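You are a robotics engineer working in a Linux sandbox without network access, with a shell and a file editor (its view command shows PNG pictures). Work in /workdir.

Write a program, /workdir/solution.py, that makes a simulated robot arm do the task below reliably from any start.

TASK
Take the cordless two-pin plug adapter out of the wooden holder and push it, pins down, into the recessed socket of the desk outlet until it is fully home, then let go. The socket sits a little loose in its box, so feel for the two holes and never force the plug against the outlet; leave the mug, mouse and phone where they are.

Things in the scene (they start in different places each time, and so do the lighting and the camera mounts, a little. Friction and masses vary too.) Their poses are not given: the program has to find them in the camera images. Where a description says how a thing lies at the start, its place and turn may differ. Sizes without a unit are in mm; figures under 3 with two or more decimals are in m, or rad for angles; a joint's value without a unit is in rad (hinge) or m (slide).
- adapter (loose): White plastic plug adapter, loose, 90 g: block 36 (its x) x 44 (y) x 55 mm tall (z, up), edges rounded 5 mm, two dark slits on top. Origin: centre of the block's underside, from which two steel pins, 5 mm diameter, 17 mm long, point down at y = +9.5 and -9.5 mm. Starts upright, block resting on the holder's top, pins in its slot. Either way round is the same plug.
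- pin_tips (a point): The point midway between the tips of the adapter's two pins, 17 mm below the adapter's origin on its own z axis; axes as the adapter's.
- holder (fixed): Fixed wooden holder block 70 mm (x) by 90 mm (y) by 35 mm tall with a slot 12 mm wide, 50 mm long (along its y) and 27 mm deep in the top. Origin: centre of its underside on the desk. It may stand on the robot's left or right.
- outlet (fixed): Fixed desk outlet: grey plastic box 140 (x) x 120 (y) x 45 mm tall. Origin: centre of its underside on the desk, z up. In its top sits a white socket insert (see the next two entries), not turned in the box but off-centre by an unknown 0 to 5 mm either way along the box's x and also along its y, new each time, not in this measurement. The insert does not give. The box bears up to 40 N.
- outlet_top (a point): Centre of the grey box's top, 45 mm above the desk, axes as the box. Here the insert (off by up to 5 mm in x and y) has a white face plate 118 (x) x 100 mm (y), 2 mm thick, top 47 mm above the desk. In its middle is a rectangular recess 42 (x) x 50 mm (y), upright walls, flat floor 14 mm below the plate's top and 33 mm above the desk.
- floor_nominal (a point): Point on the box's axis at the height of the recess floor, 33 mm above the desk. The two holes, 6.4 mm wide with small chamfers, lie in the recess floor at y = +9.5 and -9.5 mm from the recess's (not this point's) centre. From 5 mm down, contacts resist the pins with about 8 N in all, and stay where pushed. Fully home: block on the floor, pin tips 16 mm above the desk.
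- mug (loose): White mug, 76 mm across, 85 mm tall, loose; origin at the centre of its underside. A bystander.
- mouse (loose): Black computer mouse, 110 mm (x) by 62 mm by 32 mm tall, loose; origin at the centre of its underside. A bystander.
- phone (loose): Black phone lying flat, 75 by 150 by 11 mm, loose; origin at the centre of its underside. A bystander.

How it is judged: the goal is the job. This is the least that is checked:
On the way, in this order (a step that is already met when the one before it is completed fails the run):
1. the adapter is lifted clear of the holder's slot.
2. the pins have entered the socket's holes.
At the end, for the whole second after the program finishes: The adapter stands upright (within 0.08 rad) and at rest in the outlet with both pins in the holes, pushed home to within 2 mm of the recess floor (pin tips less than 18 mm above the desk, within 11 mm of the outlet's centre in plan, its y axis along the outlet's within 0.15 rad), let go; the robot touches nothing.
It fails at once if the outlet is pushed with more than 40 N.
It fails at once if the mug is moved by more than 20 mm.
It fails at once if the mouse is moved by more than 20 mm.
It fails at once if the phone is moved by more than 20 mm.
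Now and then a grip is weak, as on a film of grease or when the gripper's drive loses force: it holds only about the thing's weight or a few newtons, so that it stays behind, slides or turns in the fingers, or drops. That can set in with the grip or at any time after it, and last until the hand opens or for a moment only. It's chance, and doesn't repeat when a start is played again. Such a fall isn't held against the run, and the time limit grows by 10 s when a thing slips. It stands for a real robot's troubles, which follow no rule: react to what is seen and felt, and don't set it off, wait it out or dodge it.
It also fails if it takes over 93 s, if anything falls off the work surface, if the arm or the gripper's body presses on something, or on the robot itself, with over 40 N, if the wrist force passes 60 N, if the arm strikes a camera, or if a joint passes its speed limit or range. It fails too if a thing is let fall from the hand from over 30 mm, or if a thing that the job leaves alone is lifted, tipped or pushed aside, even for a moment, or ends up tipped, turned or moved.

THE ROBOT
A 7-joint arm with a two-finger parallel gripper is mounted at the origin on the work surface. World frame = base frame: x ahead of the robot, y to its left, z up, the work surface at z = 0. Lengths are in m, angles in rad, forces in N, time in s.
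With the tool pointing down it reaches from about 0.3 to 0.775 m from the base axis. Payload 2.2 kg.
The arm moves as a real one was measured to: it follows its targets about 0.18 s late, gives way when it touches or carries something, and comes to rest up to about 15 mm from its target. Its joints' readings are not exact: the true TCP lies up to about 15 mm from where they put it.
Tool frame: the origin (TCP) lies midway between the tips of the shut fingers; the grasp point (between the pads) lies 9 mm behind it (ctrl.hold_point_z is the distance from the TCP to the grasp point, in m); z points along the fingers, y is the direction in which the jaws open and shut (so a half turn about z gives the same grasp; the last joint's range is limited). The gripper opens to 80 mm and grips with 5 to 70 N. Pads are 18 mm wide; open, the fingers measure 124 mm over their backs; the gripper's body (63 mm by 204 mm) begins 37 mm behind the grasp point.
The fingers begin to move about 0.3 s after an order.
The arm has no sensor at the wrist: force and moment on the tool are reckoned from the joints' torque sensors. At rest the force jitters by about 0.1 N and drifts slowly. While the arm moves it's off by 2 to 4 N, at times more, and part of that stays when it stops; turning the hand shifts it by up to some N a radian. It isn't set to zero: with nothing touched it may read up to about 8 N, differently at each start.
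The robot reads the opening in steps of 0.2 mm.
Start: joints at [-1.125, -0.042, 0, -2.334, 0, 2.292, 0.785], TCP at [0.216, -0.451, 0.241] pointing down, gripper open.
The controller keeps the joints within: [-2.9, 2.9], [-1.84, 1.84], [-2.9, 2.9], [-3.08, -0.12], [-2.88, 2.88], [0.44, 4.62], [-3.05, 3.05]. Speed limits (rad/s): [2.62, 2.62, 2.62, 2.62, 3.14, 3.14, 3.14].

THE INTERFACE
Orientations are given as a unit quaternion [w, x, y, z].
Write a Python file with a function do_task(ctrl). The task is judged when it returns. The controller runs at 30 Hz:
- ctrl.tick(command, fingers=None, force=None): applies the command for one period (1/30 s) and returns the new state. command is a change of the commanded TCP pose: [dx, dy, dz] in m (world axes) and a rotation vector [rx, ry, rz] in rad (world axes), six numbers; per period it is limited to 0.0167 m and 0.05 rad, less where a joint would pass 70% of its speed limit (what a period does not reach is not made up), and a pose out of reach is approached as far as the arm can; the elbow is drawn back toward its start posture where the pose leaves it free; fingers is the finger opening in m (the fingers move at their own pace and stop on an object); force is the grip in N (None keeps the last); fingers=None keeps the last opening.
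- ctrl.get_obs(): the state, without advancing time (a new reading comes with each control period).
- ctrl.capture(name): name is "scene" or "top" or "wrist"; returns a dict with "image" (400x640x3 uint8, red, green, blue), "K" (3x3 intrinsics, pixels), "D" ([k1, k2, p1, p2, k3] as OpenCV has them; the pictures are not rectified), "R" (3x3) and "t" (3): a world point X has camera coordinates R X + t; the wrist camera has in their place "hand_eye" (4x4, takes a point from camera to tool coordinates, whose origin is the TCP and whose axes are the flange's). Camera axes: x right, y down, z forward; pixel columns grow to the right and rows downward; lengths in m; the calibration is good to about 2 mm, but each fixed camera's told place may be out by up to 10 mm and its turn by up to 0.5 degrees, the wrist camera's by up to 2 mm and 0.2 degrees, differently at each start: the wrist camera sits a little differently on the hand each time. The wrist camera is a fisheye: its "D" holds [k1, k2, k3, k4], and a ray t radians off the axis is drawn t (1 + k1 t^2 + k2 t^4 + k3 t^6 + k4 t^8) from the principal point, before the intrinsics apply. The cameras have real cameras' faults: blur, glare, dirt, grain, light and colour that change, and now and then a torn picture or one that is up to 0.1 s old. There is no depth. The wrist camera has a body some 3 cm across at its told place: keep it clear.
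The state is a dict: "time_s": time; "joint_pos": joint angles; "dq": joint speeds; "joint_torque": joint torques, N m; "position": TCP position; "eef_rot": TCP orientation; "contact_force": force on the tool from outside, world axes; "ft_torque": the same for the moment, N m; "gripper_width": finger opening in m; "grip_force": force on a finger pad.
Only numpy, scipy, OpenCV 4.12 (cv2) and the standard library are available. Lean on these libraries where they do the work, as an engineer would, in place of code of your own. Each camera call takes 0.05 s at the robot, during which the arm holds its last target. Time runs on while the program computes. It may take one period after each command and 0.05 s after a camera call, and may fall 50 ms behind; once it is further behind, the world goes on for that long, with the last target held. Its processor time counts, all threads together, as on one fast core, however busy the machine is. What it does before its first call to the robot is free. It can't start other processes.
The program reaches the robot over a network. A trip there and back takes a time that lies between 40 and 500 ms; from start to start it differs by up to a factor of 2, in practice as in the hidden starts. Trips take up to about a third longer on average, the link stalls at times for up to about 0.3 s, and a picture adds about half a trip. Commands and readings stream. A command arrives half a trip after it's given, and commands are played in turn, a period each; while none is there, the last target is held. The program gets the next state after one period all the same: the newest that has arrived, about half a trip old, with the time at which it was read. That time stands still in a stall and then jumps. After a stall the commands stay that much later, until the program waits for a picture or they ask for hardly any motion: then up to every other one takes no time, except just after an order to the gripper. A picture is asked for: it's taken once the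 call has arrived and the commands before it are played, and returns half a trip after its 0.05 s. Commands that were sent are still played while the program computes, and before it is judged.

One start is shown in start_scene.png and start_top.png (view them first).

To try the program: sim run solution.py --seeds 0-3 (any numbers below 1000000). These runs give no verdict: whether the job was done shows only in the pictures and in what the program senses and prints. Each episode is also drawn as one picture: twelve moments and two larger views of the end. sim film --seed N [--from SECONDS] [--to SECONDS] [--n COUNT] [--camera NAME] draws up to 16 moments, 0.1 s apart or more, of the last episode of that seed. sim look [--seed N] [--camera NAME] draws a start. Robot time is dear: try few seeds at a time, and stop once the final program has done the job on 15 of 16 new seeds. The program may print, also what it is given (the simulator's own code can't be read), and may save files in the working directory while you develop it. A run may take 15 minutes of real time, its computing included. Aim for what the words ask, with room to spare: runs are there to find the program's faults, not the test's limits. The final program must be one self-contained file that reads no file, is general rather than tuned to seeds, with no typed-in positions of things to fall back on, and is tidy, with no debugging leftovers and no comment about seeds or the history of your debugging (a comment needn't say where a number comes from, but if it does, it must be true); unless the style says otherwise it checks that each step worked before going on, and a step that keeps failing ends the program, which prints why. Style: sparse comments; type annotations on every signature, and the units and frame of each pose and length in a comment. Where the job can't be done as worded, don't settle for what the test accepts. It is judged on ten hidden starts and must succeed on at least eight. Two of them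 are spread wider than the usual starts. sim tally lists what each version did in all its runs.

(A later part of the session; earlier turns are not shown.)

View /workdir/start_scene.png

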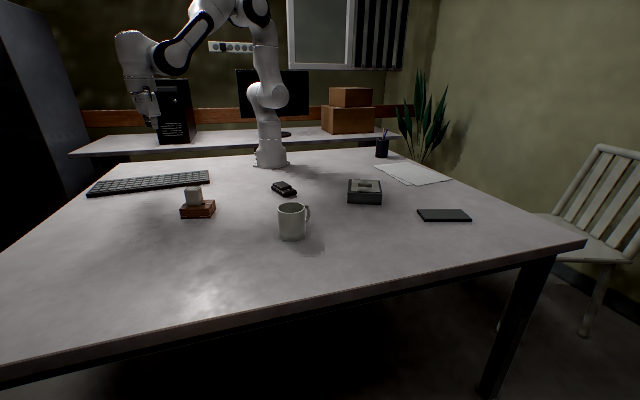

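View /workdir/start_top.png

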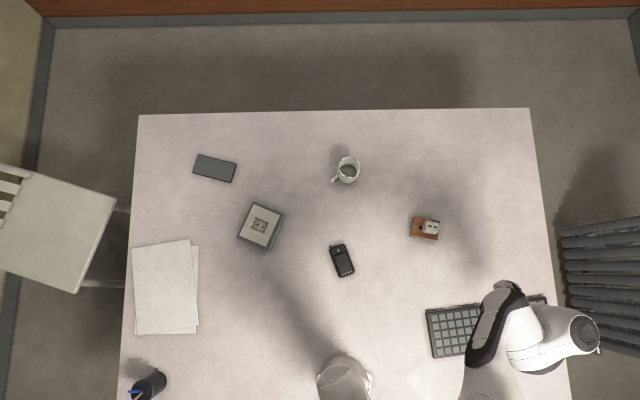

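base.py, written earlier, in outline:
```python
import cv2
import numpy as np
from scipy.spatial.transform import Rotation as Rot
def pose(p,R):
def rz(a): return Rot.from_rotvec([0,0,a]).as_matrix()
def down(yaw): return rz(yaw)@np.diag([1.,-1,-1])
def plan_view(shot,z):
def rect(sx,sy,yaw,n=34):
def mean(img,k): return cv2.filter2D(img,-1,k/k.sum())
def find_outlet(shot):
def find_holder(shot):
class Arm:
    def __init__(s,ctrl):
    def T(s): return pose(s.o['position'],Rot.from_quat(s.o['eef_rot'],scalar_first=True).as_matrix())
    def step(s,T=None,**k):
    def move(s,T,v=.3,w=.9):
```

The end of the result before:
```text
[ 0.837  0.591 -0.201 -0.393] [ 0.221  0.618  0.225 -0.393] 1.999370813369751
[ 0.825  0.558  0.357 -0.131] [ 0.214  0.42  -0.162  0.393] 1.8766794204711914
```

```bash
cd /workdir; sim run p1.py --seeds 1-3; cat > t1.py <<'E'
import pickle,glob,cv2,numpy as np,sys
for j,f in enumerate(sorted(glob.glob('d/a_*.pkl'))):
    d=pickle.load(open(f,'rb')); im=[s['image'][...,::-1] for s in d['shots']]
    cv2.imwrite(f'm{j}.png',np.vstack([np.hstack(im[i:i+2]) for i in (0,2,4)]))
E
python3 t1.py
```

View /workdir/m0.png

View /workdir/m1.png

View /workdir/m2.png

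```text
seed 1: ran (20.19 s, 0.4 s of it while the program computed)
  peaks (forces smoothed over 0.04 s; joint_speed as a share of its limit): {'wrist_N': 1.64, 'joint_speed': 0.27}
  printed:
    (np.float32(0.8249033), np.float64(0.5580000000000004), np.float64(0.35700000000000087), np.float64(-0.1308996938995739)) (np.float32(0.21397771), np.float64(0.42000000000000026), np.float64(-0.1619999999999996), np.float64(0.39269908169872525))
    o200 6.44 [-2.3498 -1.9524 -6.0676] [-0.0077 -0.0124 -0.011 ] [-0.8975  0.6879  0.5582]
    o130 8.41 [-1.7671 -1.5315 -7.9946] [-0.0172  0.006  -0.0108] [1.2599 0.6765 1.1152]
    o90 10.22 [-2.4004 -2.0363 -6.084 ] [-0.0166  0.006  -0.0107] [1.4881 1.3194 0.67  ]
    h200 14.94 [ 2.5653  1.0762 -4.0445] [ 0.0046  0.017  -0.017 ] [ 0.8754  4.1954 -1.4806]
    h130 16.82 [-3.6717  2.2074 -4.3837] [-0.0049  0.0173 -0.0092] [-0.4932  2.0801  1.2121]
    h130b 18.63 [ 3.412   0.2422 -5.1105] [ 0.0044  0.0185 -0.0131] [ 1.3396  2.9687 -1.0045]
seed 2: ran (16.49 s, 0.4 s of it while the program computed)
  peaks (forces smoothed over 0.04 s; joint_speed as a share of its limit): {'wrist_N': 1.66, 'joint_speed': 0.18}
  printed:
    (np.float32(0.83729565), np.float64(0.5910000000000004), np.float64(-0.20099999999999962), np.float64(-0.3926990816987235)) (np.float32(0.22086671), np.float64(0.6180000000000004), np.float64(0.22500000000000075), np.float64(-0.3926990816987235))
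    o200 4.13 [-3.7839  1.2231 -3.9058] [-0.0079 -0.0079  0.0066] [ 0.8467  0.3045 -0.8936]
    o130 5.88 [-3.02    0.8105 -7.69  ] [-0.0035  0.0159  0.0012] [-0.1119  0.1189 -1.207 ]
    o90 7.53 [-3.2956  1.2662 -5.0021] [-0.0046  0.0153 -0.0086] [ 0.2734  0.1365 -1.77  ]
    h200 11.66 [-4.0285 -1.9194 -3.9074] [ 0.0023 -0.0079  0.0163] [-0.1838 -0.1175 -2.6455]
    h130 13.38 [-3.025  -2.3797 -8.0611] [-0.0125  0.0118  0.0146] [-0.5882 -0.6737 -2.1872]
    h130b 15.03 [ 3.908   0.1394 -6.7547] [-0.0124  0.0115  0.0191] [ 0.9804  1.4866 -3.0648]
seed 3: ran (17.54 s, 0.42 s of it while the program computed)
  peaks (forces smoothed over 0.04 s; joint_speed as a share of its limit): {'wrist_N': 1.53, 'joint_speed': 0.33}
  printed:
    (np.float32(0.83146286), np.float64(0.42900000000000027), np.float64(0.20100000000000073), np.float64(-0.3926990816987235)) (np.float32(0.19076353), np.float64(0.40200000000000025), np.float64(-0.1769999999999996), np.float64(0.13089969389957568))
    o200 5.31 [-7.3146 -3.049  -0.6741] [0.0045 0.0086 0.0148] [-1.8338 -0.0556  0.842 ]
    o130 7.04 [-4.0998 -1.9313 -5.8141] [-0.0012  0.0185  0.0161] [0.3562 0.5582 2.8425]
    o90 8.73 [-4.2042 -2.3292 -2.9493] [-0.0027  0.0156  0.0151] [0.4551 0.6705 1.1102]
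    h200 12.53 [-6.0851  4.0863 -0.5744] [-0.0033  0.0043 -0.011 ] [-0.6449  1.416  -0.4305]
    h130 14.28 [-3.4497  2.2619 -4.368 ] [-0.0047  0.0177 -0.0091] [0.1872 1.0891 1.192 ]
    h130b 16.09 [ 3.3823  0.5216 -4.7606] [ 0.0069  0.0174 -0.0145] [ 0.6582 -1.207  -0.3453]
seed 1 drawn, picture: /workdir/pics/film_5_1.png
seed 2 drawn, picture: /workdir/pics/film_5_2.png
seed 3 drawn, picture: /workdir/pics/film_5_3.png
3 run
```

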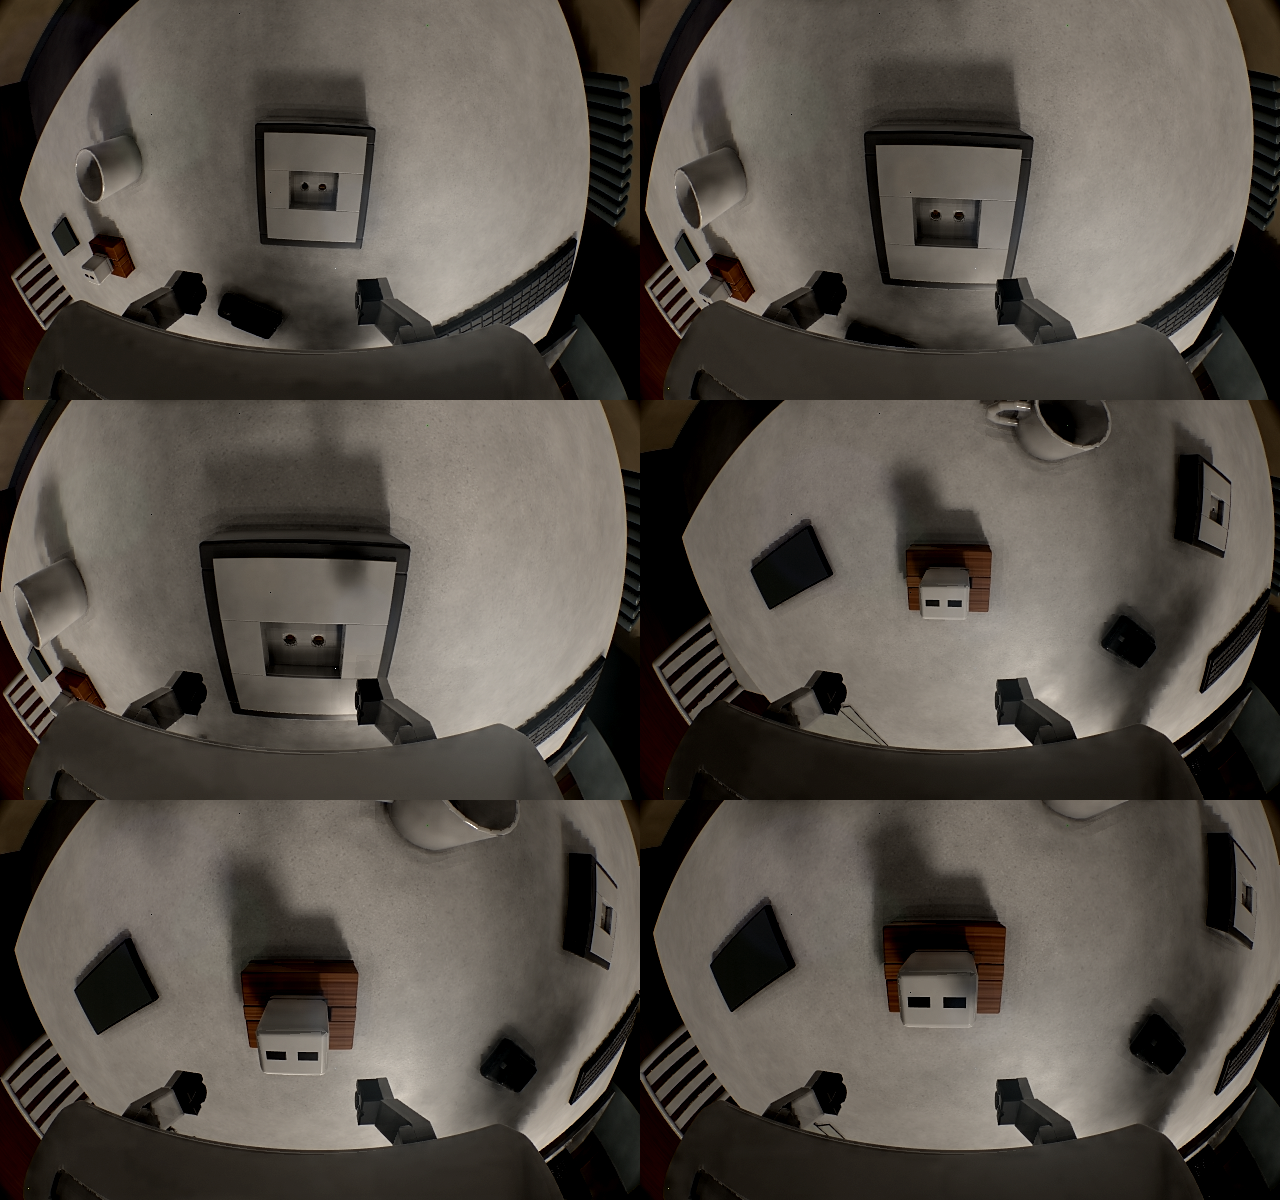

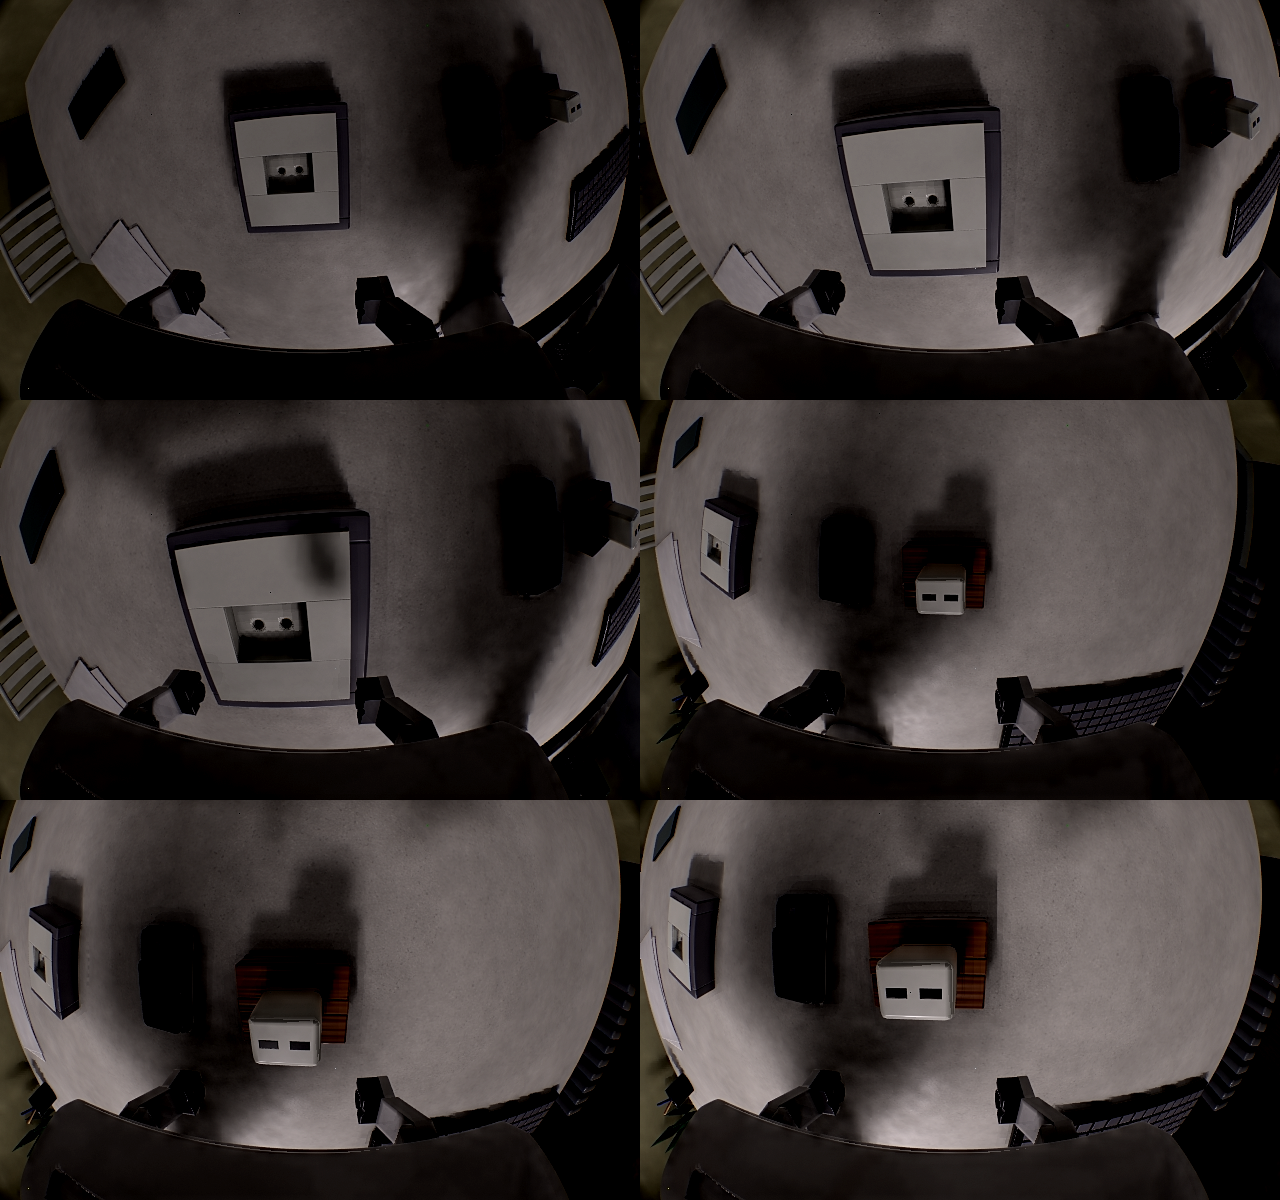

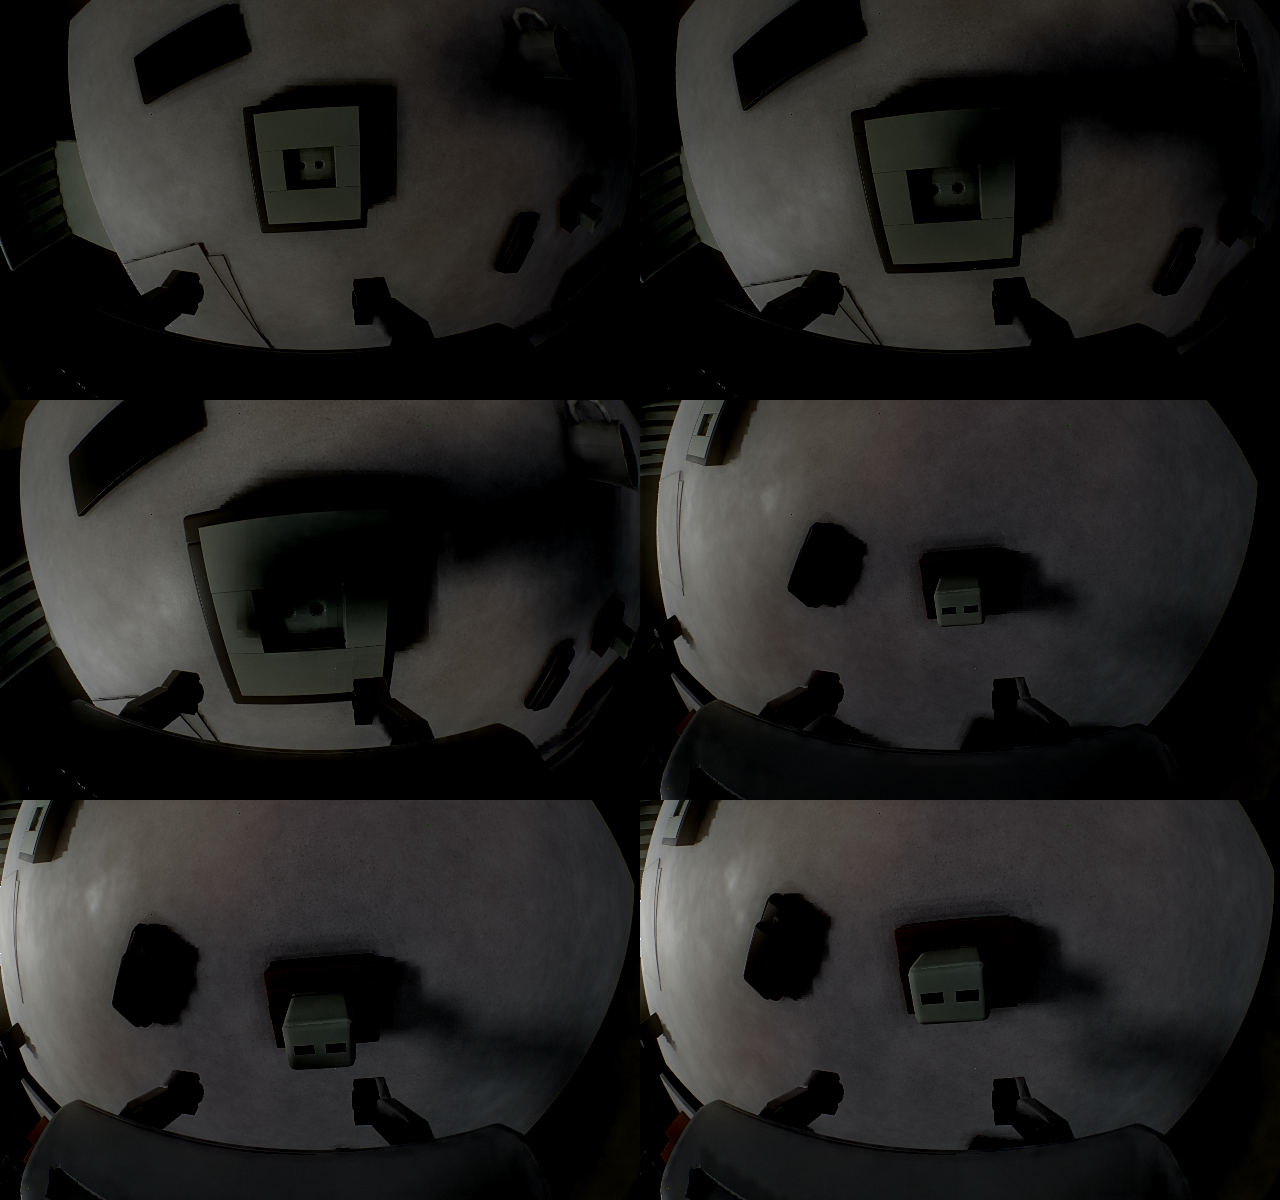

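```bash
cd /workdir; cat > t1.py <<'E'
import pickle,glob,cv2,numpy as np,sys
rows=[]
for j,f in enumerate(sorted(glob.glob('d/a_*.pkl'))):
    d=pickle.load(open(f,'rb')); im=[s['image'][...,::-1] for s in d['shots']]
    g=lambda x:((x/255.)**.45*300).clip(0,255).astype('u1')
    rows.append(np.hstack([cv2.resize(g(im[2][100:320,180:420]),None,fx=2,fy=2,interpolation=cv2.INTER_CUBIC),cv2.resize(g(im[1][100:320,180:420]),None,fx=2,fy=2,interpolation=cv2.INTER_CUBIC),cv2.resize(g(im[5][120:230,250:370]),None,fx=4,fy=4,interpolation=cv2.INTER_CUBIC)]))
cv2.imwrite('m.png',np.vstack(rows))
E
python3 t1.py
```

View /workdir/m.png

View /workdir/pics/film_5_1.png

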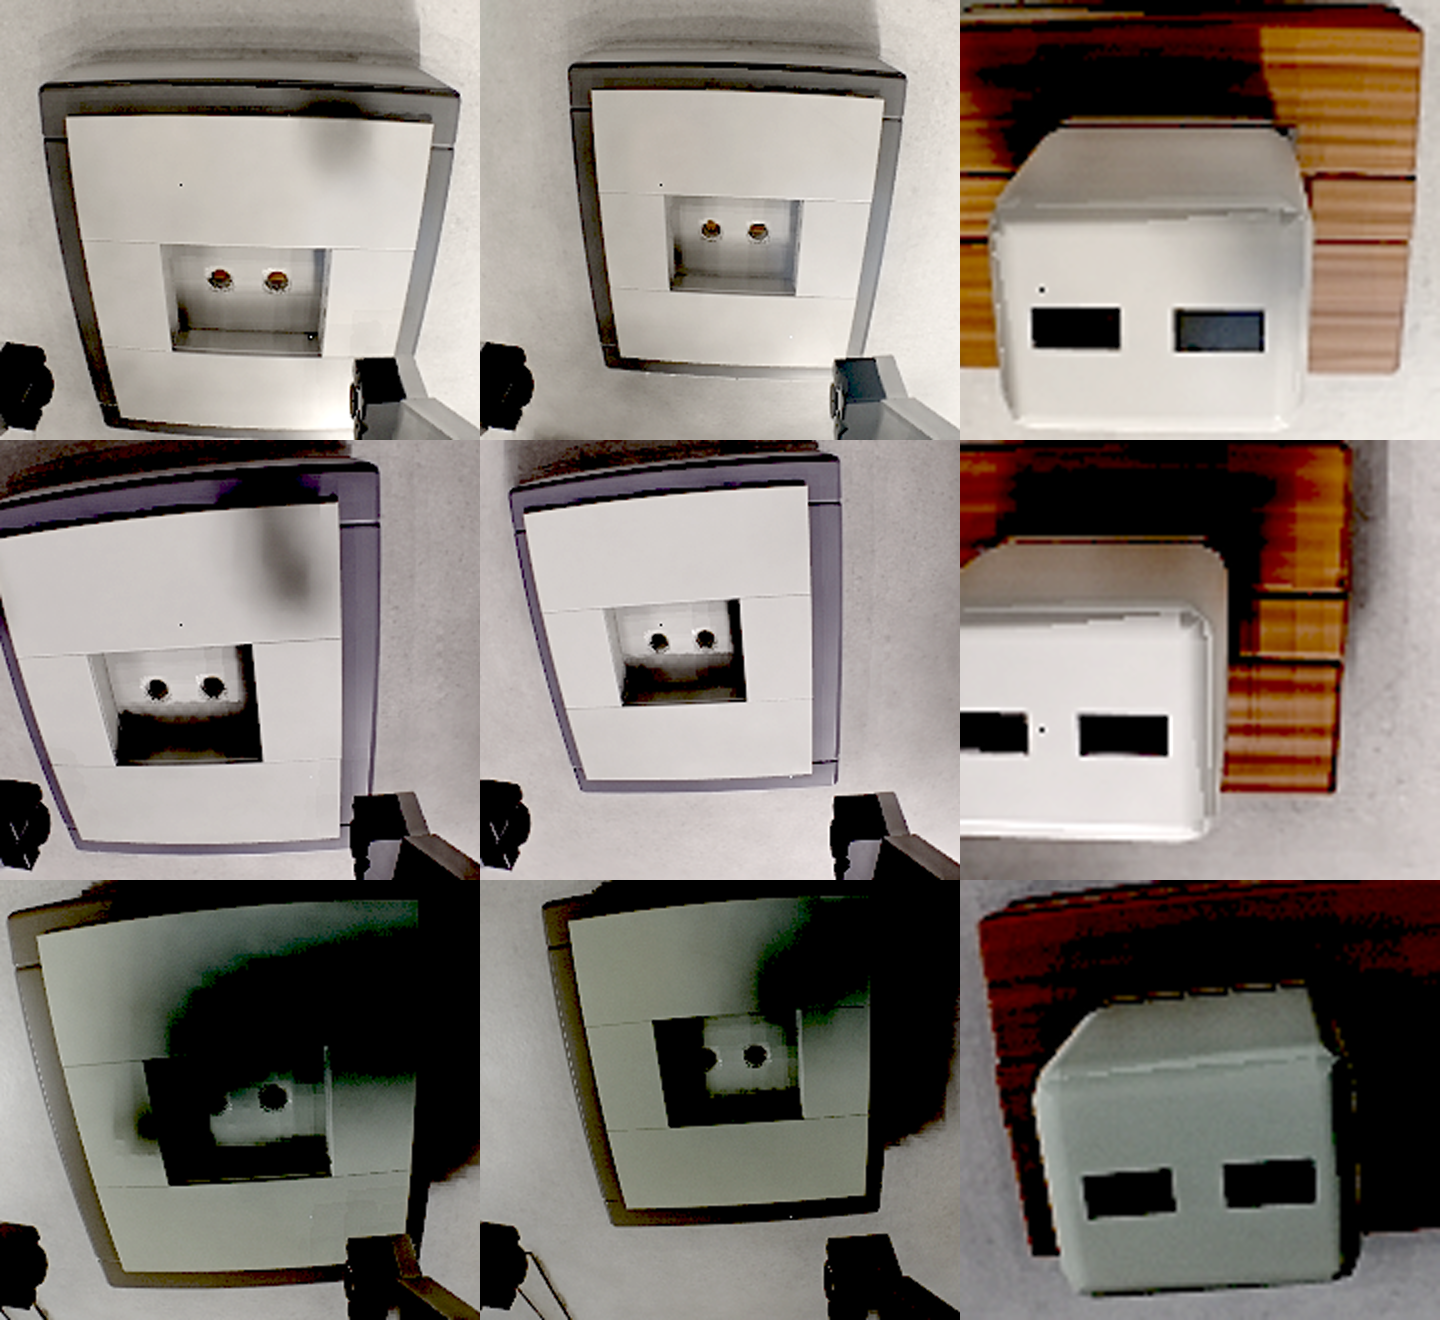

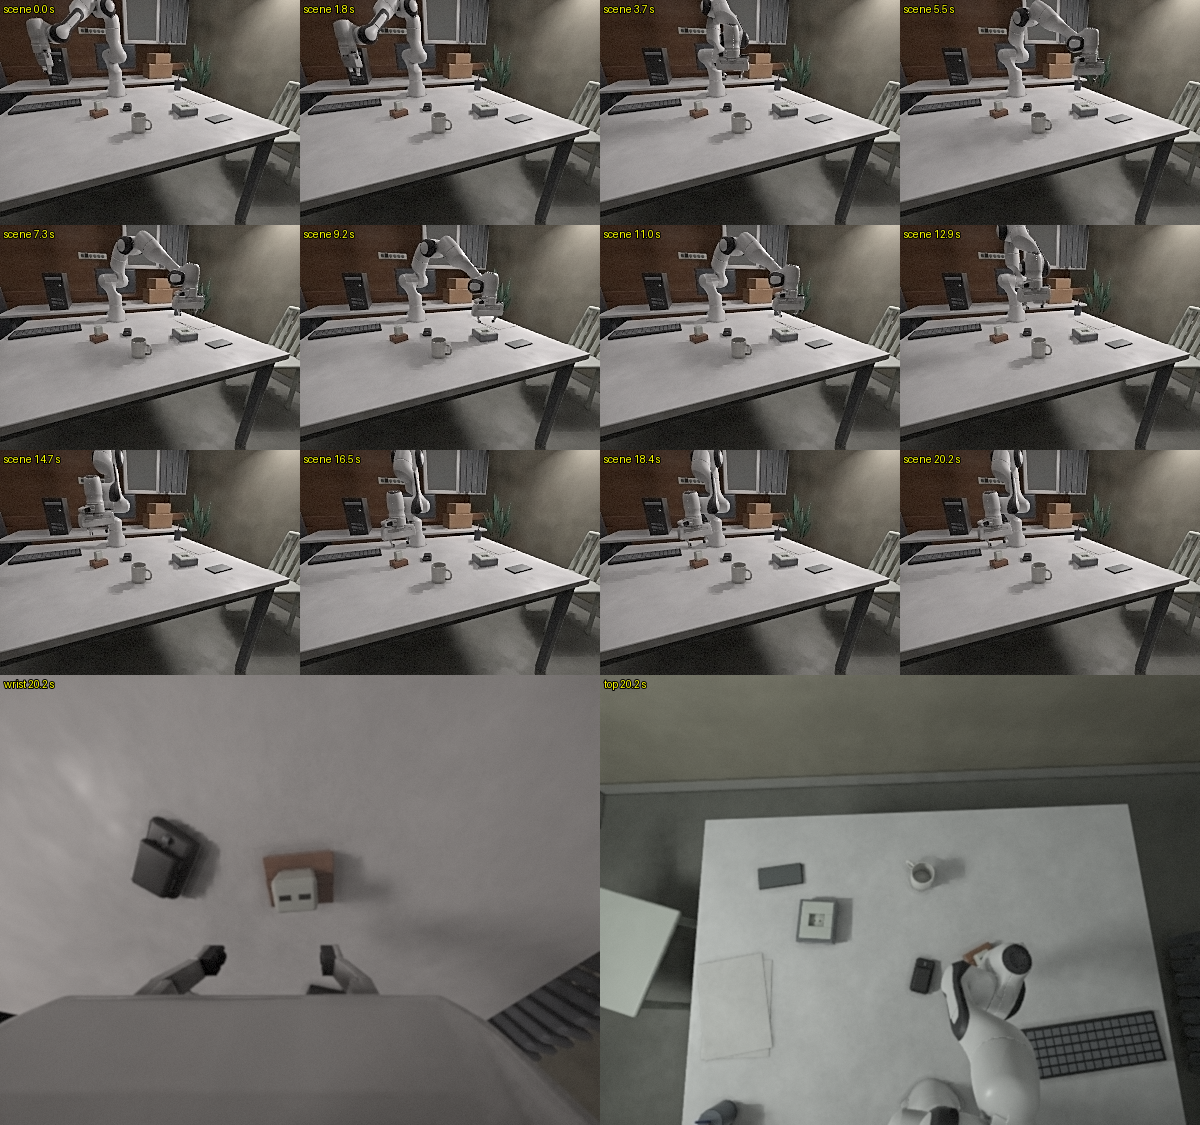

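```bash
cd /workdir; cat > vis.py <<'E'
from base import *
from scipy.optimize import least_squares
def apply(T,P): return P@T[:3,:3].T+T[:3,3]
inv=np.linalg.inv
class View:
    def __init__(s,shot,tool=None):
        s.K,s.D=np.array(shot['K']),np.array(shot['D']);s.rgb=shot['image'].astype('f4')
        s.fish='hand_eye' in shot;s.tool=tool
        s.E=inv(tool@shot['hand_eye']) if s.fish else pose(shot['t'],shot['R'])
        s.eye=inv(s.E)[:3,3]
        s.grey=s.rgb.mean(2)
    def px(s,P):
        c=apply(s.E,P.reshape(-1,3))[None]
        f=cv2.fisheye.projectPoints if s.fish else cv2.projectPoints
        return f(c,np.zeros(3),np.zeros(3),s.K,s.D)[0].reshape(*P.shape[:-1],2)
def sample(im,uv): return cv2.remap(im,uv.astype('f4'),None,cv2.INTER_CUBIC,borderMode=cv2.BORDER_REPLICATE)
def rect_edges(cx,cy,z,sx,sy,step,pol,margin=.002):
    rows=[]
    for ax,(a,b) in enumerate(((sx,sy),(sy,sx))):
        n,t=np.eye(3)[ax],np.eye(3)[1-ax]
        for sg in (1,-1):
            for u in np.linspace(margin-b/2,b/2-margin,max(2,int(b/step))):
                rows.append([*(np.array([cx,cy,z])+sg*n*a/2+u*t),*t,*(sg*n),pol])
    return np.array(rows)
SOCKET=np.vstack([rect_edges(0,0,.014,.118,.1,.003,1),rect_edges(0,0,.014,.042,.05,.002,-1)])
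HOLDER=rect_edges(0,0,0,.07,.09,.003,0)
def slits(sx=.005,sy=.012,c=.0095,z=.055): return np.vstack([rect_edges(0,s*c,z,sx,sy,.001,-1,.001) for s in (1,-1)])
def outline(eye,r=.005,half=np.array([.018,.022,.0275])):
    core=half-r;mid=np.array([0,0,half[2]]);e=eye-mid;rows=[]
    for k in range(3):
        i,j=(k+1)%3,(k+2)%3
        for si in (1,-1):
            for sj in (1,-1):
                d=np.array([e[i]-si*core[i],e[j]-sj*core[j]]);L=np.hypot(*d)
                for sg in (1,-1):
                    a=np.arctan2(d[1],d[0])+sg*np.arccos(r/L);n=np.zeros(3);n[i],n[j]=np.cos(a),np.sin(a)
                    if n[i]*si<0 or n[j]*sj<0: continue
                    for u in np.arange(-core[k]+.001,core[k],.0015):
                        p=mid+r*n;p[i]+=si*core[i];p[j]+=sj*core[j];p[k]+=u
                        rows.append([*p,*np.eye(3)[k],*n,0])
    return np.array(rows)
def nudge(T,x): return T@pose(x[:3],Rot.from_rotvec(x[3:6]).as_matrix())
def measure(v,T,M,reach):
    P=apply(T,M[:,:3]);uv=v.px(P)
    t=v.px(apply(T,M[:,:3]+1e-4*M[:,3:6]))-uv;o=v.px(apply(T,M[:,:3]+1e-4*M[:,6:9]))-uv
    n=t[:,::-1]*[1,-1];n/=np.linalg.norm(n,axis=1)[:,None];n*=np.sign((n*o).sum(1))[:,None]
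    s=np.arange(-reach-1.5,reach+1.51,.25);tt=n[:,::-1]*[1,-1]
    pr=sum(sample(v.grey,uv[:,None]+s[None,:,None]*n[:,None]+k*tt[:,None]) for k in (-1,0,1))/3
    pr=cv2.GaussianBlur(pr,(0,0),2.,sigmaY=1e-3)
    g=(pr[:,:-4]-pr[:,4:]);lev=(pr[:,:-4]+pr[:,4:])/2;s=s[2:-2]
    pol=M[:,9:10];a=np.where(pol==0,abs(g),g*pol)
    peak=np.zeros_like(a,bool);peak[:,1:-1]=(a[:,1:-1]>a[:,:-2])&(a[:,1:-1]>=a[:,2:])
    sc=np.where(peak,a/np.sqrt(np.maximum(lev,0)+8),0)*np.exp(-.5*(s/reach)**2)
    i=sc.argmax(1).clip(1,len(s)-2);r=np.arange(len(M))
    l,c,h=a[r,i-1],a[r,i],a[r,i+1]
    off=s[i]+.25*np.clip(.5*(l-h)/np.minimum(l-2*c+h,-1e-6),-1,1)
    w=np.clip((sc[r,i]-.25)/.75,0,1)
    return uv+off[:,None]*n,n,w,np.sign(g[r,i])
def fit(v,T0,model,sig,reaches=(6,3,2),dbg=None):
    x=np.zeros(7);sig=np.r_[sig,.3]
    for reach in reaches:
        T=nudge(T0,x);M=model(apply(inv(T),v.eye)) if callable(model) else model
        q,n,w,sg=measure(v,T,M,reach)
        def res(x): return ((v.px(apply(nudge(T0,x),M[:,:3]))-q)*n).sum(1)+x[6]*sg
        for it in range(4):
            r=res(x)
            if it==0: J=np.stack([(res(x+1e-5*e)-r)/1e-5 for e in np.eye(7)],1)
            W=w/(1+(r/(reach/(2.+it)))**2)**2/.7**2
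            H=J.T@(W[:,None]*J)+np.diag(sig**-2.)
            x=x-np.linalg.solve(H,J.T@(W*r)+x/sig**2)
    r=res(x)
    if dbg is not None: dbg.update(q=q,n=n,w=w,r=r,M=M,b=x[6],sd=np.sqrt(np.diag(inv(H))),uv=v.px(apply(nudge(T0,x),M[:,:3])))
    return nudge(T0,x),float(((abs(r)<.8)*(w>.1)).mean())
def plan(v,c,z,half,cell):
    g=np.arange(-half,half+1e-9,cell);xs,ys=np.meshgrid(c[0]+g,c[1]+g,indexing='ij')
    return cv2.remap(v.rgb,v.px(np.stack([xs,ys,xs*0+z],-1)).astype('f4'),None,cv2.INTER_LINEAR),xs,ys
def box(sx,sy,yaw,n,cell,cy=0):
    x,y=np.mgrid[-n:n+1,-n:n+1]*cell
    u,v=np.cos(yaw)*x+np.sin(yaw)*y,-np.sin(yaw)*x+np.cos(yaw)*y-cy
    return (np.clip((sx/2-abs(u))/cell+.5,0,1)*np.clip((sy/2-abs(v))/cell+.5,0,1)).astype('f4')
def ncc(g,t,w):
    t=(t-(t*w).sum()/w.sum())*w
    var=mean(g*g,w)-mean(g,w)**2
    return cv2.filter2D(g,-1,t)/np.sqrt((np.maximum(var,0)+.003)*w.sum()*(t*t).sum())
def near_socket(v,c,yaw0):
    cell=.002;im,xs,ys=plan(v,c,.047,.12,cell);g=np.log(im.mean(2)+10);best=(-9,)
    for yaw in yaw0+np.linspace(-.15,.15,7):
        b=lambda sx,sy:box(sx,sy,yaw,45,cell)
        s=ncc(g,b(.118,.1)-.6*b(.042,.05),b(.134,.116))
        i=np.unravel_index(s.argmax(),s.shape)
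        if s[i]>best[0]: best=(s[i],xs[i],ys[i],yaw)
    return best
def near_slits(v,c,yaw0):
    cell=.001;im,xs,ys=plan(v,c,.09,.065,cell);g=np.log(im.mean(2)+10);best=(-9,)
    for yaw in yaw0+np.linspace(-.3,.3,9):
        b=lambda sx,sy,cy=0:box(sx,sy,yaw,24,cell,cy)
        s=ncc(g,-b(.005,.012,.0095)-b(.005,.012,-.0095),b(.022,.038))
        i=np.unravel_index(s.argmax(),s.shape)
        if s[i]>best[0]: best=(s[i],xs[i],ys[i],yaw)
    return best
def draw(v,ds,scale=4,size=110):
    c=np.vstack([d['uv'] for d in ds]);c=((c.max(0)+c.min(0))/2).astype(int);x0,y0=np.clip(c-size,0,[640-2*size,400-2*size])
    im=((v.rgb[y0:y0+2*size,x0:x0+2*size,::-1]/255)**.5*280).clip(0,255).astype('u1');im=cv2.resize(im,None,fx=scale,fy=scale,interpolation=cv2.INTER_CUBIC)
    for d in ds:
      for p,q,w,r in zip(d['uv'],d['q'],d['w'],d['r']):
        f=lambda p:tuple(np.round((p-[x0,y0]+.5)*scale-.5).astype(int))
        cv2.circle(im,f(p),1,(0,255,0) if w>.1 and abs(r)<.8 else (0,0,255),-1)
    return im
def fmt(T): return np.r_[T[:3,3]*1e3,Rot.from_matrix(T[:3,:3]).as_euler('xyz')*1e3].round(1)
E
cat > t2.py <<'E'
from vis import *
import pickle,glob,time
np.set_printoptions(suppress=True,precision=2,linewidth=170)
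rows=[]
for f in sorted(glob.glob('d/a_*.pkl')):
    d=pickle.load(open(f,'rb'));O,H=d['O'],d['H'];ims=[]
    for s in d['shots']:
        v=View(s,s['T']);D={};t=time.time()
        if s['name'][0]=='o':
            if s['name']=='o200': b=near_socket(v,O[1:3],O[3]);print(np.array(b));T=pose([b[1],b[2],.033],rz(b[3]));rs=(8,5,3,2)
            else: rs=(5,3,2)
            T,q=fit(v,T,SOCKET,[.01,.01,.01,.02,.02,.05],rs,D);ims.append(draw(v,[D],2))
        else:
            b=near_slits(v,H[1:3],H[3]);print(np.array(b));T=pose([b[1],b[2],.035],rz(b[3]))
            T,q=fit(v,T,slits(),[.01,.01,.01,.01,.01,.05],(3,2),D)
            T,q=fit(v,T,lambda e:np.vstack([slits(),outline(e)]),[.01,.01,.01,.02,.02,.05],(3,2,2),D)
            if s['name']=='h130b':ims.append(draw(v,[D],4,55))
        print(s['name'],fmt(T),round(q,2),'b',round(D['b'],2),'sd',D['sd'][:6]*1e3,'rms',np.median(abs(D['r'])).round(2),round(time.time()-t,2))
    rows.append(np.hstack(ims[1:]))
cv2.imwrite('m.png',np.vstack(rows))
E
python3 t2.py
```

View /workdir/m.png

```text
[ 0.82  0.58 -0.21 -0.44]
o200 [ 579.4 -215.4   36.   -19.3  -15.8 -429.4] 1.0 b 0.04 sd [0.18 0.09 0.42 8.47 5.4  2.3 ] rms 0.12 0.14
o130 [ 579.8 -211.9   36.4  -17.5  -16.9 -428.4] 0.99 b -0.06 sd [0.13 0.06 0.21 5.12 2.91 1.79] rms 0.08 0.04
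o90 [ 579.9 -210.6   36.4  -17.7  -16.2 -425.4] 0.94 b -0.06 sd [0.11 0.06 0.14 4.46 2.15 1.8 ] rms 0.1 0.03
[ 0.93  0.61  0.22 -0.39]
h200 [ 614.7  212.3   39.4  -12.4  -30.8 -397.1] 0.96 b -0.4 sd [0.37 0.29 0.99 6.59 5.08 8.22] rms 0.13 0.14
[ 0.9   0.61  0.22 -0.39]
h130 [ 611.4  215.8   37.6  -14.    -9.1 -392. ] 0.82 b -0.01 sd [0.29 0.22 0.45 4.61 5.18 8.02] rms 0.21 0.14
[ 0.91  0.61  0.22 -0.39]
h130b [ 610.2  217.7   38.2  -18.6   25.2 -384. ] 0.77 b -0.07 sd [0.22 0.23 0.43 4.79 3.77 6.12] rms 0.19 0.16
[ 0.82  0.44  0.2  -0.29]
o200 [ 437.1  200.8   36.2   -3.4  -18.6 -320.7] 1.0 b 0.02 sd [0.16 0.12 0.44 7.95 5.83 2.21] rms 0.1 0.13
o130 [ 435.9  202.4   36.1   -3.2  -20.8 -317.6] 1.0 b 0.04 sd [0.12 0.08 0.23 4.74 3.19 1.67] rms 0.09 0.04
o90 [ 435.1  203.3   36.2   -2.4  -19.3 -315.6] 1.0 b 0.03 sd [0.1  0.06 0.16 3.47 2.36 1.42] rms 0.08 0.04
[ 0.93  0.4  -0.18  0.06]
h200 [ 402.1 -180.1   39.7  -24.2    9.2   91.3] 0.99 b -0.25 sd [0.38 0.27 1.02 5.79 5.   8.08] rms 0.17 0.15
[ 0.88  0.4  -0.18  0.06]
h130 [ 403.3 -176.8   40.1   -8.3    6.2   97.4] 0.87 b -0.43 sd [0.35 0.24 0.5  4.98 5.63 7.19] rms 0.17 0.15
[ 0.93  0.4  -0.17  0.06]
h130b [ 403.2 -176.    40.3   -6.7   -3.6   98.9] 0.92 b -0.64 sd [0.17 0.13 0.44 3.81 3.06 4.3 ] rms 0.11 0.15
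[ 0.89  0.58  0.34 -0.08]
o200 [577.  337.4  36.5 -15.7 -21.4 -74. ] 1.0 b -0.03 sd [0.14 0.1  0.4  8.89 6.19 2.26] rms 0.13 0.13
o130 [575.1 338.7  37.3 -16.  -22.8 -69.2] 0.89 b -0.05 sd [0.11 0.07 0.23 5.7  3.92 2.11] rms 0.13 0.04
o90 [574.  339.6  37.1 -12.2 -20.1 -68. ] 0.72 b -0.08 sd [0.1  0.08 0.17 5.6  3.29 1.95] rms 0.16 0.04
[ 0.9   0.42 -0.18  0.47]
h200 [ 424.8 -184.9   35.9  -18.8    4.2  463.9] 0.66 b -0.28 sd [ 0.65  0.47  1.13  8.48 10.87 10.74] rms 0.25 0.17
[ 0.71  0.42 -0.18  0.47]
h130 [ 425.1 -182.2   36.9  -17.6   19.   472.3] 0.69 b -0.12 sd [0.33 0.29 0.42 5.89 7.07 8.75] rms 0.21 0.15
[ 0.89  0.42 -0.18  0.47]
h130b [ 422.3 -179.9   35.3   19.6   36.9  459.6] 0.7 b -0.12 sd [0.19 0.31 0.46 5.88 4.8  6.18] rms 0.22 0.17
```

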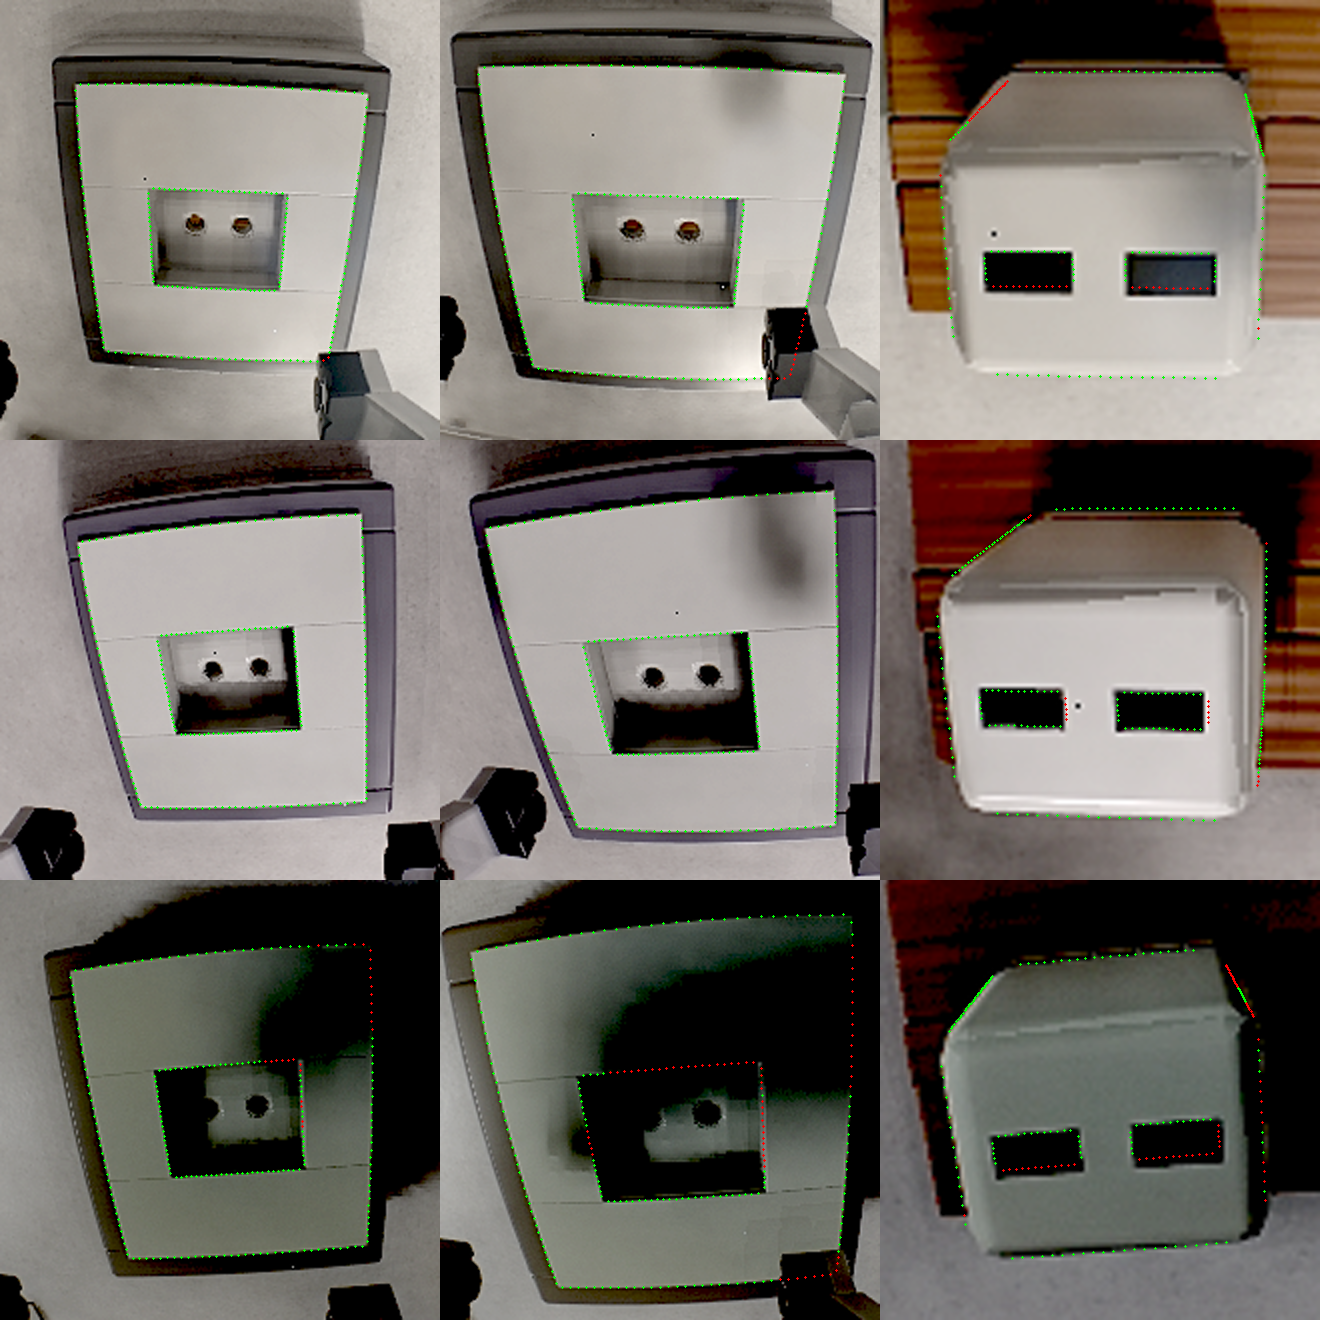

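```bash
cd /workdir; cat > body.py <<'E'
import pickle,time
def do_task(ctrl):
    np.set_printoptions(precision=4,suppress=True)
    a=Arm(ctrl);top=ctrl.capture('top');O=find_outlet(top);H=find_holder(top)
    shots=[];marks=[]
    def snap(n,t=.6):
        a.wait(t);c=ctrl.capture('wrist');a.wait(.1);c['T']=a.T();c['name']=n;c['o']=a.o;c['i']=len(a.log);shots.append(c)
        return View(c,c['T'])
    def at(X,z,dx=0): return pose(np.array([X[1],X[2],z])+rz(X[3])@[dx,0,0],down(X[3]))
    def goto(G,n=2):
        for i in range(n):
            T=a.T();a.move(pose(a.cmd[:3,3]+G[:3,3]-T[:3,3],G[:3,:3]@T[:3,:3].T@a.cmd[:3,:3]),v=.15);a.wait(.6)
            print('  err',fmt(inv(G)@a.T()))
    a.move(at(H,.17));v=snap('h170')
    b=near_slits(v,H[1:3],H[3]);A=pose([b[1],b[2],.035],rz(b[3]))
    mod=lambda e:np.vstack([slits(.006),outline(e)])
    def fa(v,A):
        A,q=fit(v,A,slits(.006),[.01,.01,.01,.003,.003,.05],(4,2));A,q=fit(v,A,mod,[.01,.01,.01,.005,.005,.05],(3,2));print('A',fmt(A),q);shots[-1]['A']=A;return A
    A=fa(v,A)
    G=lambda A,z:A@pose([0,0,z],down(0))
    goto(G(A,.07),1);A=fa(snap('h70',.1),A)
    goto(G(A,.029));A=fa(snap('open',.1),A)
    a.wait(1.2,fingers=0.,force=50);A=fa(snap('closed',.1),A);print(a.o['gripper_width'],a.o['grip_force'])
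    hand=inv(a.T())@A
    T=a.cmd.copy();T[2,3]+=.08;a.move(T,v=.1);v=snap('lift');shots[-1]['A']=v.tool@hand
    a.move(at(O,.16,-.0));v=snap('o160');shots[-1]['A']=v.tool@hand
    b=near_socket(v,O[1:3],O[3]);print(b);S=pose([b[1],b[2],.033],rz(b[3]))
    S,q=fit(v,S,SOCKET,[.01,.01,.01,.02,.02,.05],(8,5,3,2));print('S',fmt(S),q);shots[-1]['S']=S
    def sn(n,t=.5):
        nonlocal S
        v=snap(n,t);S,q=fit(v,S,SOCKET,[.003,.003,.003,.01,.01,.02],(6,3,2));print(n,'S',fmt(S),q);shots[-1]['S']=S;shots[-1]['A']=v.tool@hand
    goto(S@pose([0,0,.04],np.eye(3))@inv(hand));sn('o40',.1)
    def ramp(d,t,dither=0):
        T0=a.cmd.copy();n=int(t*30);marks.append(len(a.log))
        for i in range(1,n+1):
            T=T0.copy();T[:3,3]+=np.array(d)*i/n;a.step(T)
    for d in ([.01,0,0],[-.02,0,0],[.01,0,0],[0,.01,0],[0,-.02,0],[0,.01,0]):
        ramp(d,np.linalg.norm(d)/.01);sn('r')
    marks.append(len(a.log))
    goto(S@pose([0.008,0,.036],np.eye(3))@inv(hand),1);f0=a.o['contact_force'][2];marks.append(len(a.log))
    for i in range(200):
        T=a.cmd.copy();T[2,3]-=.0003;a.step(T)
        if a.o['contact_force'][2]-f0>9:break
    sn('touch');marks.append(len(a.log))
    for d in ([0,0,.03],): ramp(d,2);sn('r')
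    pickle.dump(dict(top=top,O=O,H=H,shots=shots,log=a.log,marks=marks),open(f'/workdir/d/b_{time.time():.2f}.pkl','wb'))
E
(cat base.py; tail -n +2 vis.py; cat body.py) > p1.py; sim run p1.py --seeds 4-5
```

```text
seed 4: ran (47.14 s, 0.41 s of it while the program computed)
  peaks (forces smoothed over 0.04 s; joint_speed as a share of its limit): {'wrist_N': 1.7, 'joint_speed': 0.25}
  printed:
    A [ 620.3  303.6   38.1    1.4   -5.7 -414.4] 0.8095238095238095
      err [ -1.8   3.6   0.5 -15.3 -13.    5.2]
    A [ 618.7  303.6   37.2   -0.9   -8.4 -401. ] 0.8523809523809524
      err [-0.   0.1  2.1 -2.7 -4.7 -0.1]
      err [ 1.  -1.6  1.2  1.6  0.1 -0.3]
    A [ 617.7  304.8   37.4   -3.7  -10.  -395. ] 0.8238095238095238
    A [ 617.9  304.6   37.6   -4.6  -12.8 -392.6] 0.8809523809523809
    0.04408 3.994411826133728
    (np.float32(0.8134865), np.float64(0.49500000000000044), np.float64(-0.11499999999999944), np.float64(-0.2926990816987235))
    S [ 496.3 -114.7   34.4  -16.2  -14.9 -303.3] 1.0
      err [-9.7  1.  -2.1  1.   3.2 -0.6]
      err [-0.3 -0.6 -4.2  6.2 14.5 -0.1]
    o40 S [ 496.3 -113.1   34.3  -15.6  -14.6 -300.8] 0.940677966101695
    r S [ 496.2 -113.6   34.2  -16.2  -14.3 -301.2] 0.8940677966101694
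    r S [ 496.2 -113.2   34.3  -16.5  -14.8 -300.4] 0.902542372881356
    r S [ 496.2 -113.3   34.2  -17.5  -15.3 -300.5] 0.902542372881356
    r S [ 496.4 -113.3   34.3  -15.8  -14.5 -300.7] 0.8940677966101694
    r S [ 495.9 -113.5   34.2  -16.4  -14.6 -300.6] 0.902542372881356
    r S [ 496.1 -113.4   34.2  -15.6  -16.1 -300.3] 0.902542372881356
      err [ -3.1  -1.7  -3.3   8.7   9.5 -22.7]
    touch S [ 496.2 -111.9   34.1  -13.6  -15.  -297.9] 0.635593220338983
    r S [ 496.1 -112.6   33.9  -13.7  -16.1 -300.2] 0.7372881355932204
seed 5: ran (41.42 s, 0.52 s of it while the program computed)
  peaks (forces smoothed over 0.04 s; joint_speed as a share of its limit): {'wrist_N': 9.49, 'joint_speed': 0.28}
  printed:
    A [ 377.1 -217.2   35.3    0.4   -0.5 -196.9] 0.6190476190476191
      err [-4.6 -3.2  4.7 16.2  2.5  9.4]
    A [ 378.2 -216.6   37.1   -1.8   -0.4 -211. ] 0.7333333333333333
      err [ -2.3   1.2  -0.7   6.2   0.1 -30.7]
      err [ 1.4 -0.3 -2.1 -1.5  3.  -3.4]
    A [ 378.1 -215.6   36.5   -7.3   -0.4 -198.1] 0.7476190476190476
    A [ 377.1 -217.8   36.3   -8.3   -2.7 -219.2] 0.6714285714285714
    0.043616 49.95845317840576
    (np.float32(0.62541413), np.float64(0.5050000000000004), np.float64(0.18300000000000083), np.float64(-0.4235987755982983))
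    S [ 505.6  183.1   34.6   -6.9  -24.1 -434.8] 0.8601694915254238
      err [ -3.6   1.5   1.8 -15.3 -19.2  37.6]
      err [ 2.9 -2.  -1.  -3.9  5.  -3.2]
    o40 S [ 505.   183.4   34.6   -7.6  -25.1 -431.8] 0.5169491525423728
    r S [ 504.7  183.6   34.6   -8.6  -25.9 -432.8] 0.5677966101694916
    r S [ 504.8  183.9   34.9   -9.   -25.7 -432.8] 0.5211864406779662
    r S [ 504.7  183.9   34.8   -9.3  -25.5 -432.7] 0.4872881355932203
    r S [ 505.1  183.8   35.   -12.4  -24.2 -433.4] 0.5466101694915254
    r S [ 504.5  183.5   34.9  -10.9  -24.  -431.3] 0.461864406779661
    r S [ 504.6  183.7   34.8  -11.4  -24.  -432.6] 0.4576271186440678
      err [ 0.3 -2.2 -3.6  4.1  9.3  3.3]
    touch S [ 504.6  183.9   34.4  -11.4  -36.7 -431. ] 0.4661016949152542
    r S [ 504.2  184.2   35.6  -10.9  -10.8 -433.6] 0.5211864406779662
seed 4 drawn, picture: /workdir/pics/film_7_4.png
seed 5 drawn, picture: /workdir/pics/film_7_5.png
2 run
```

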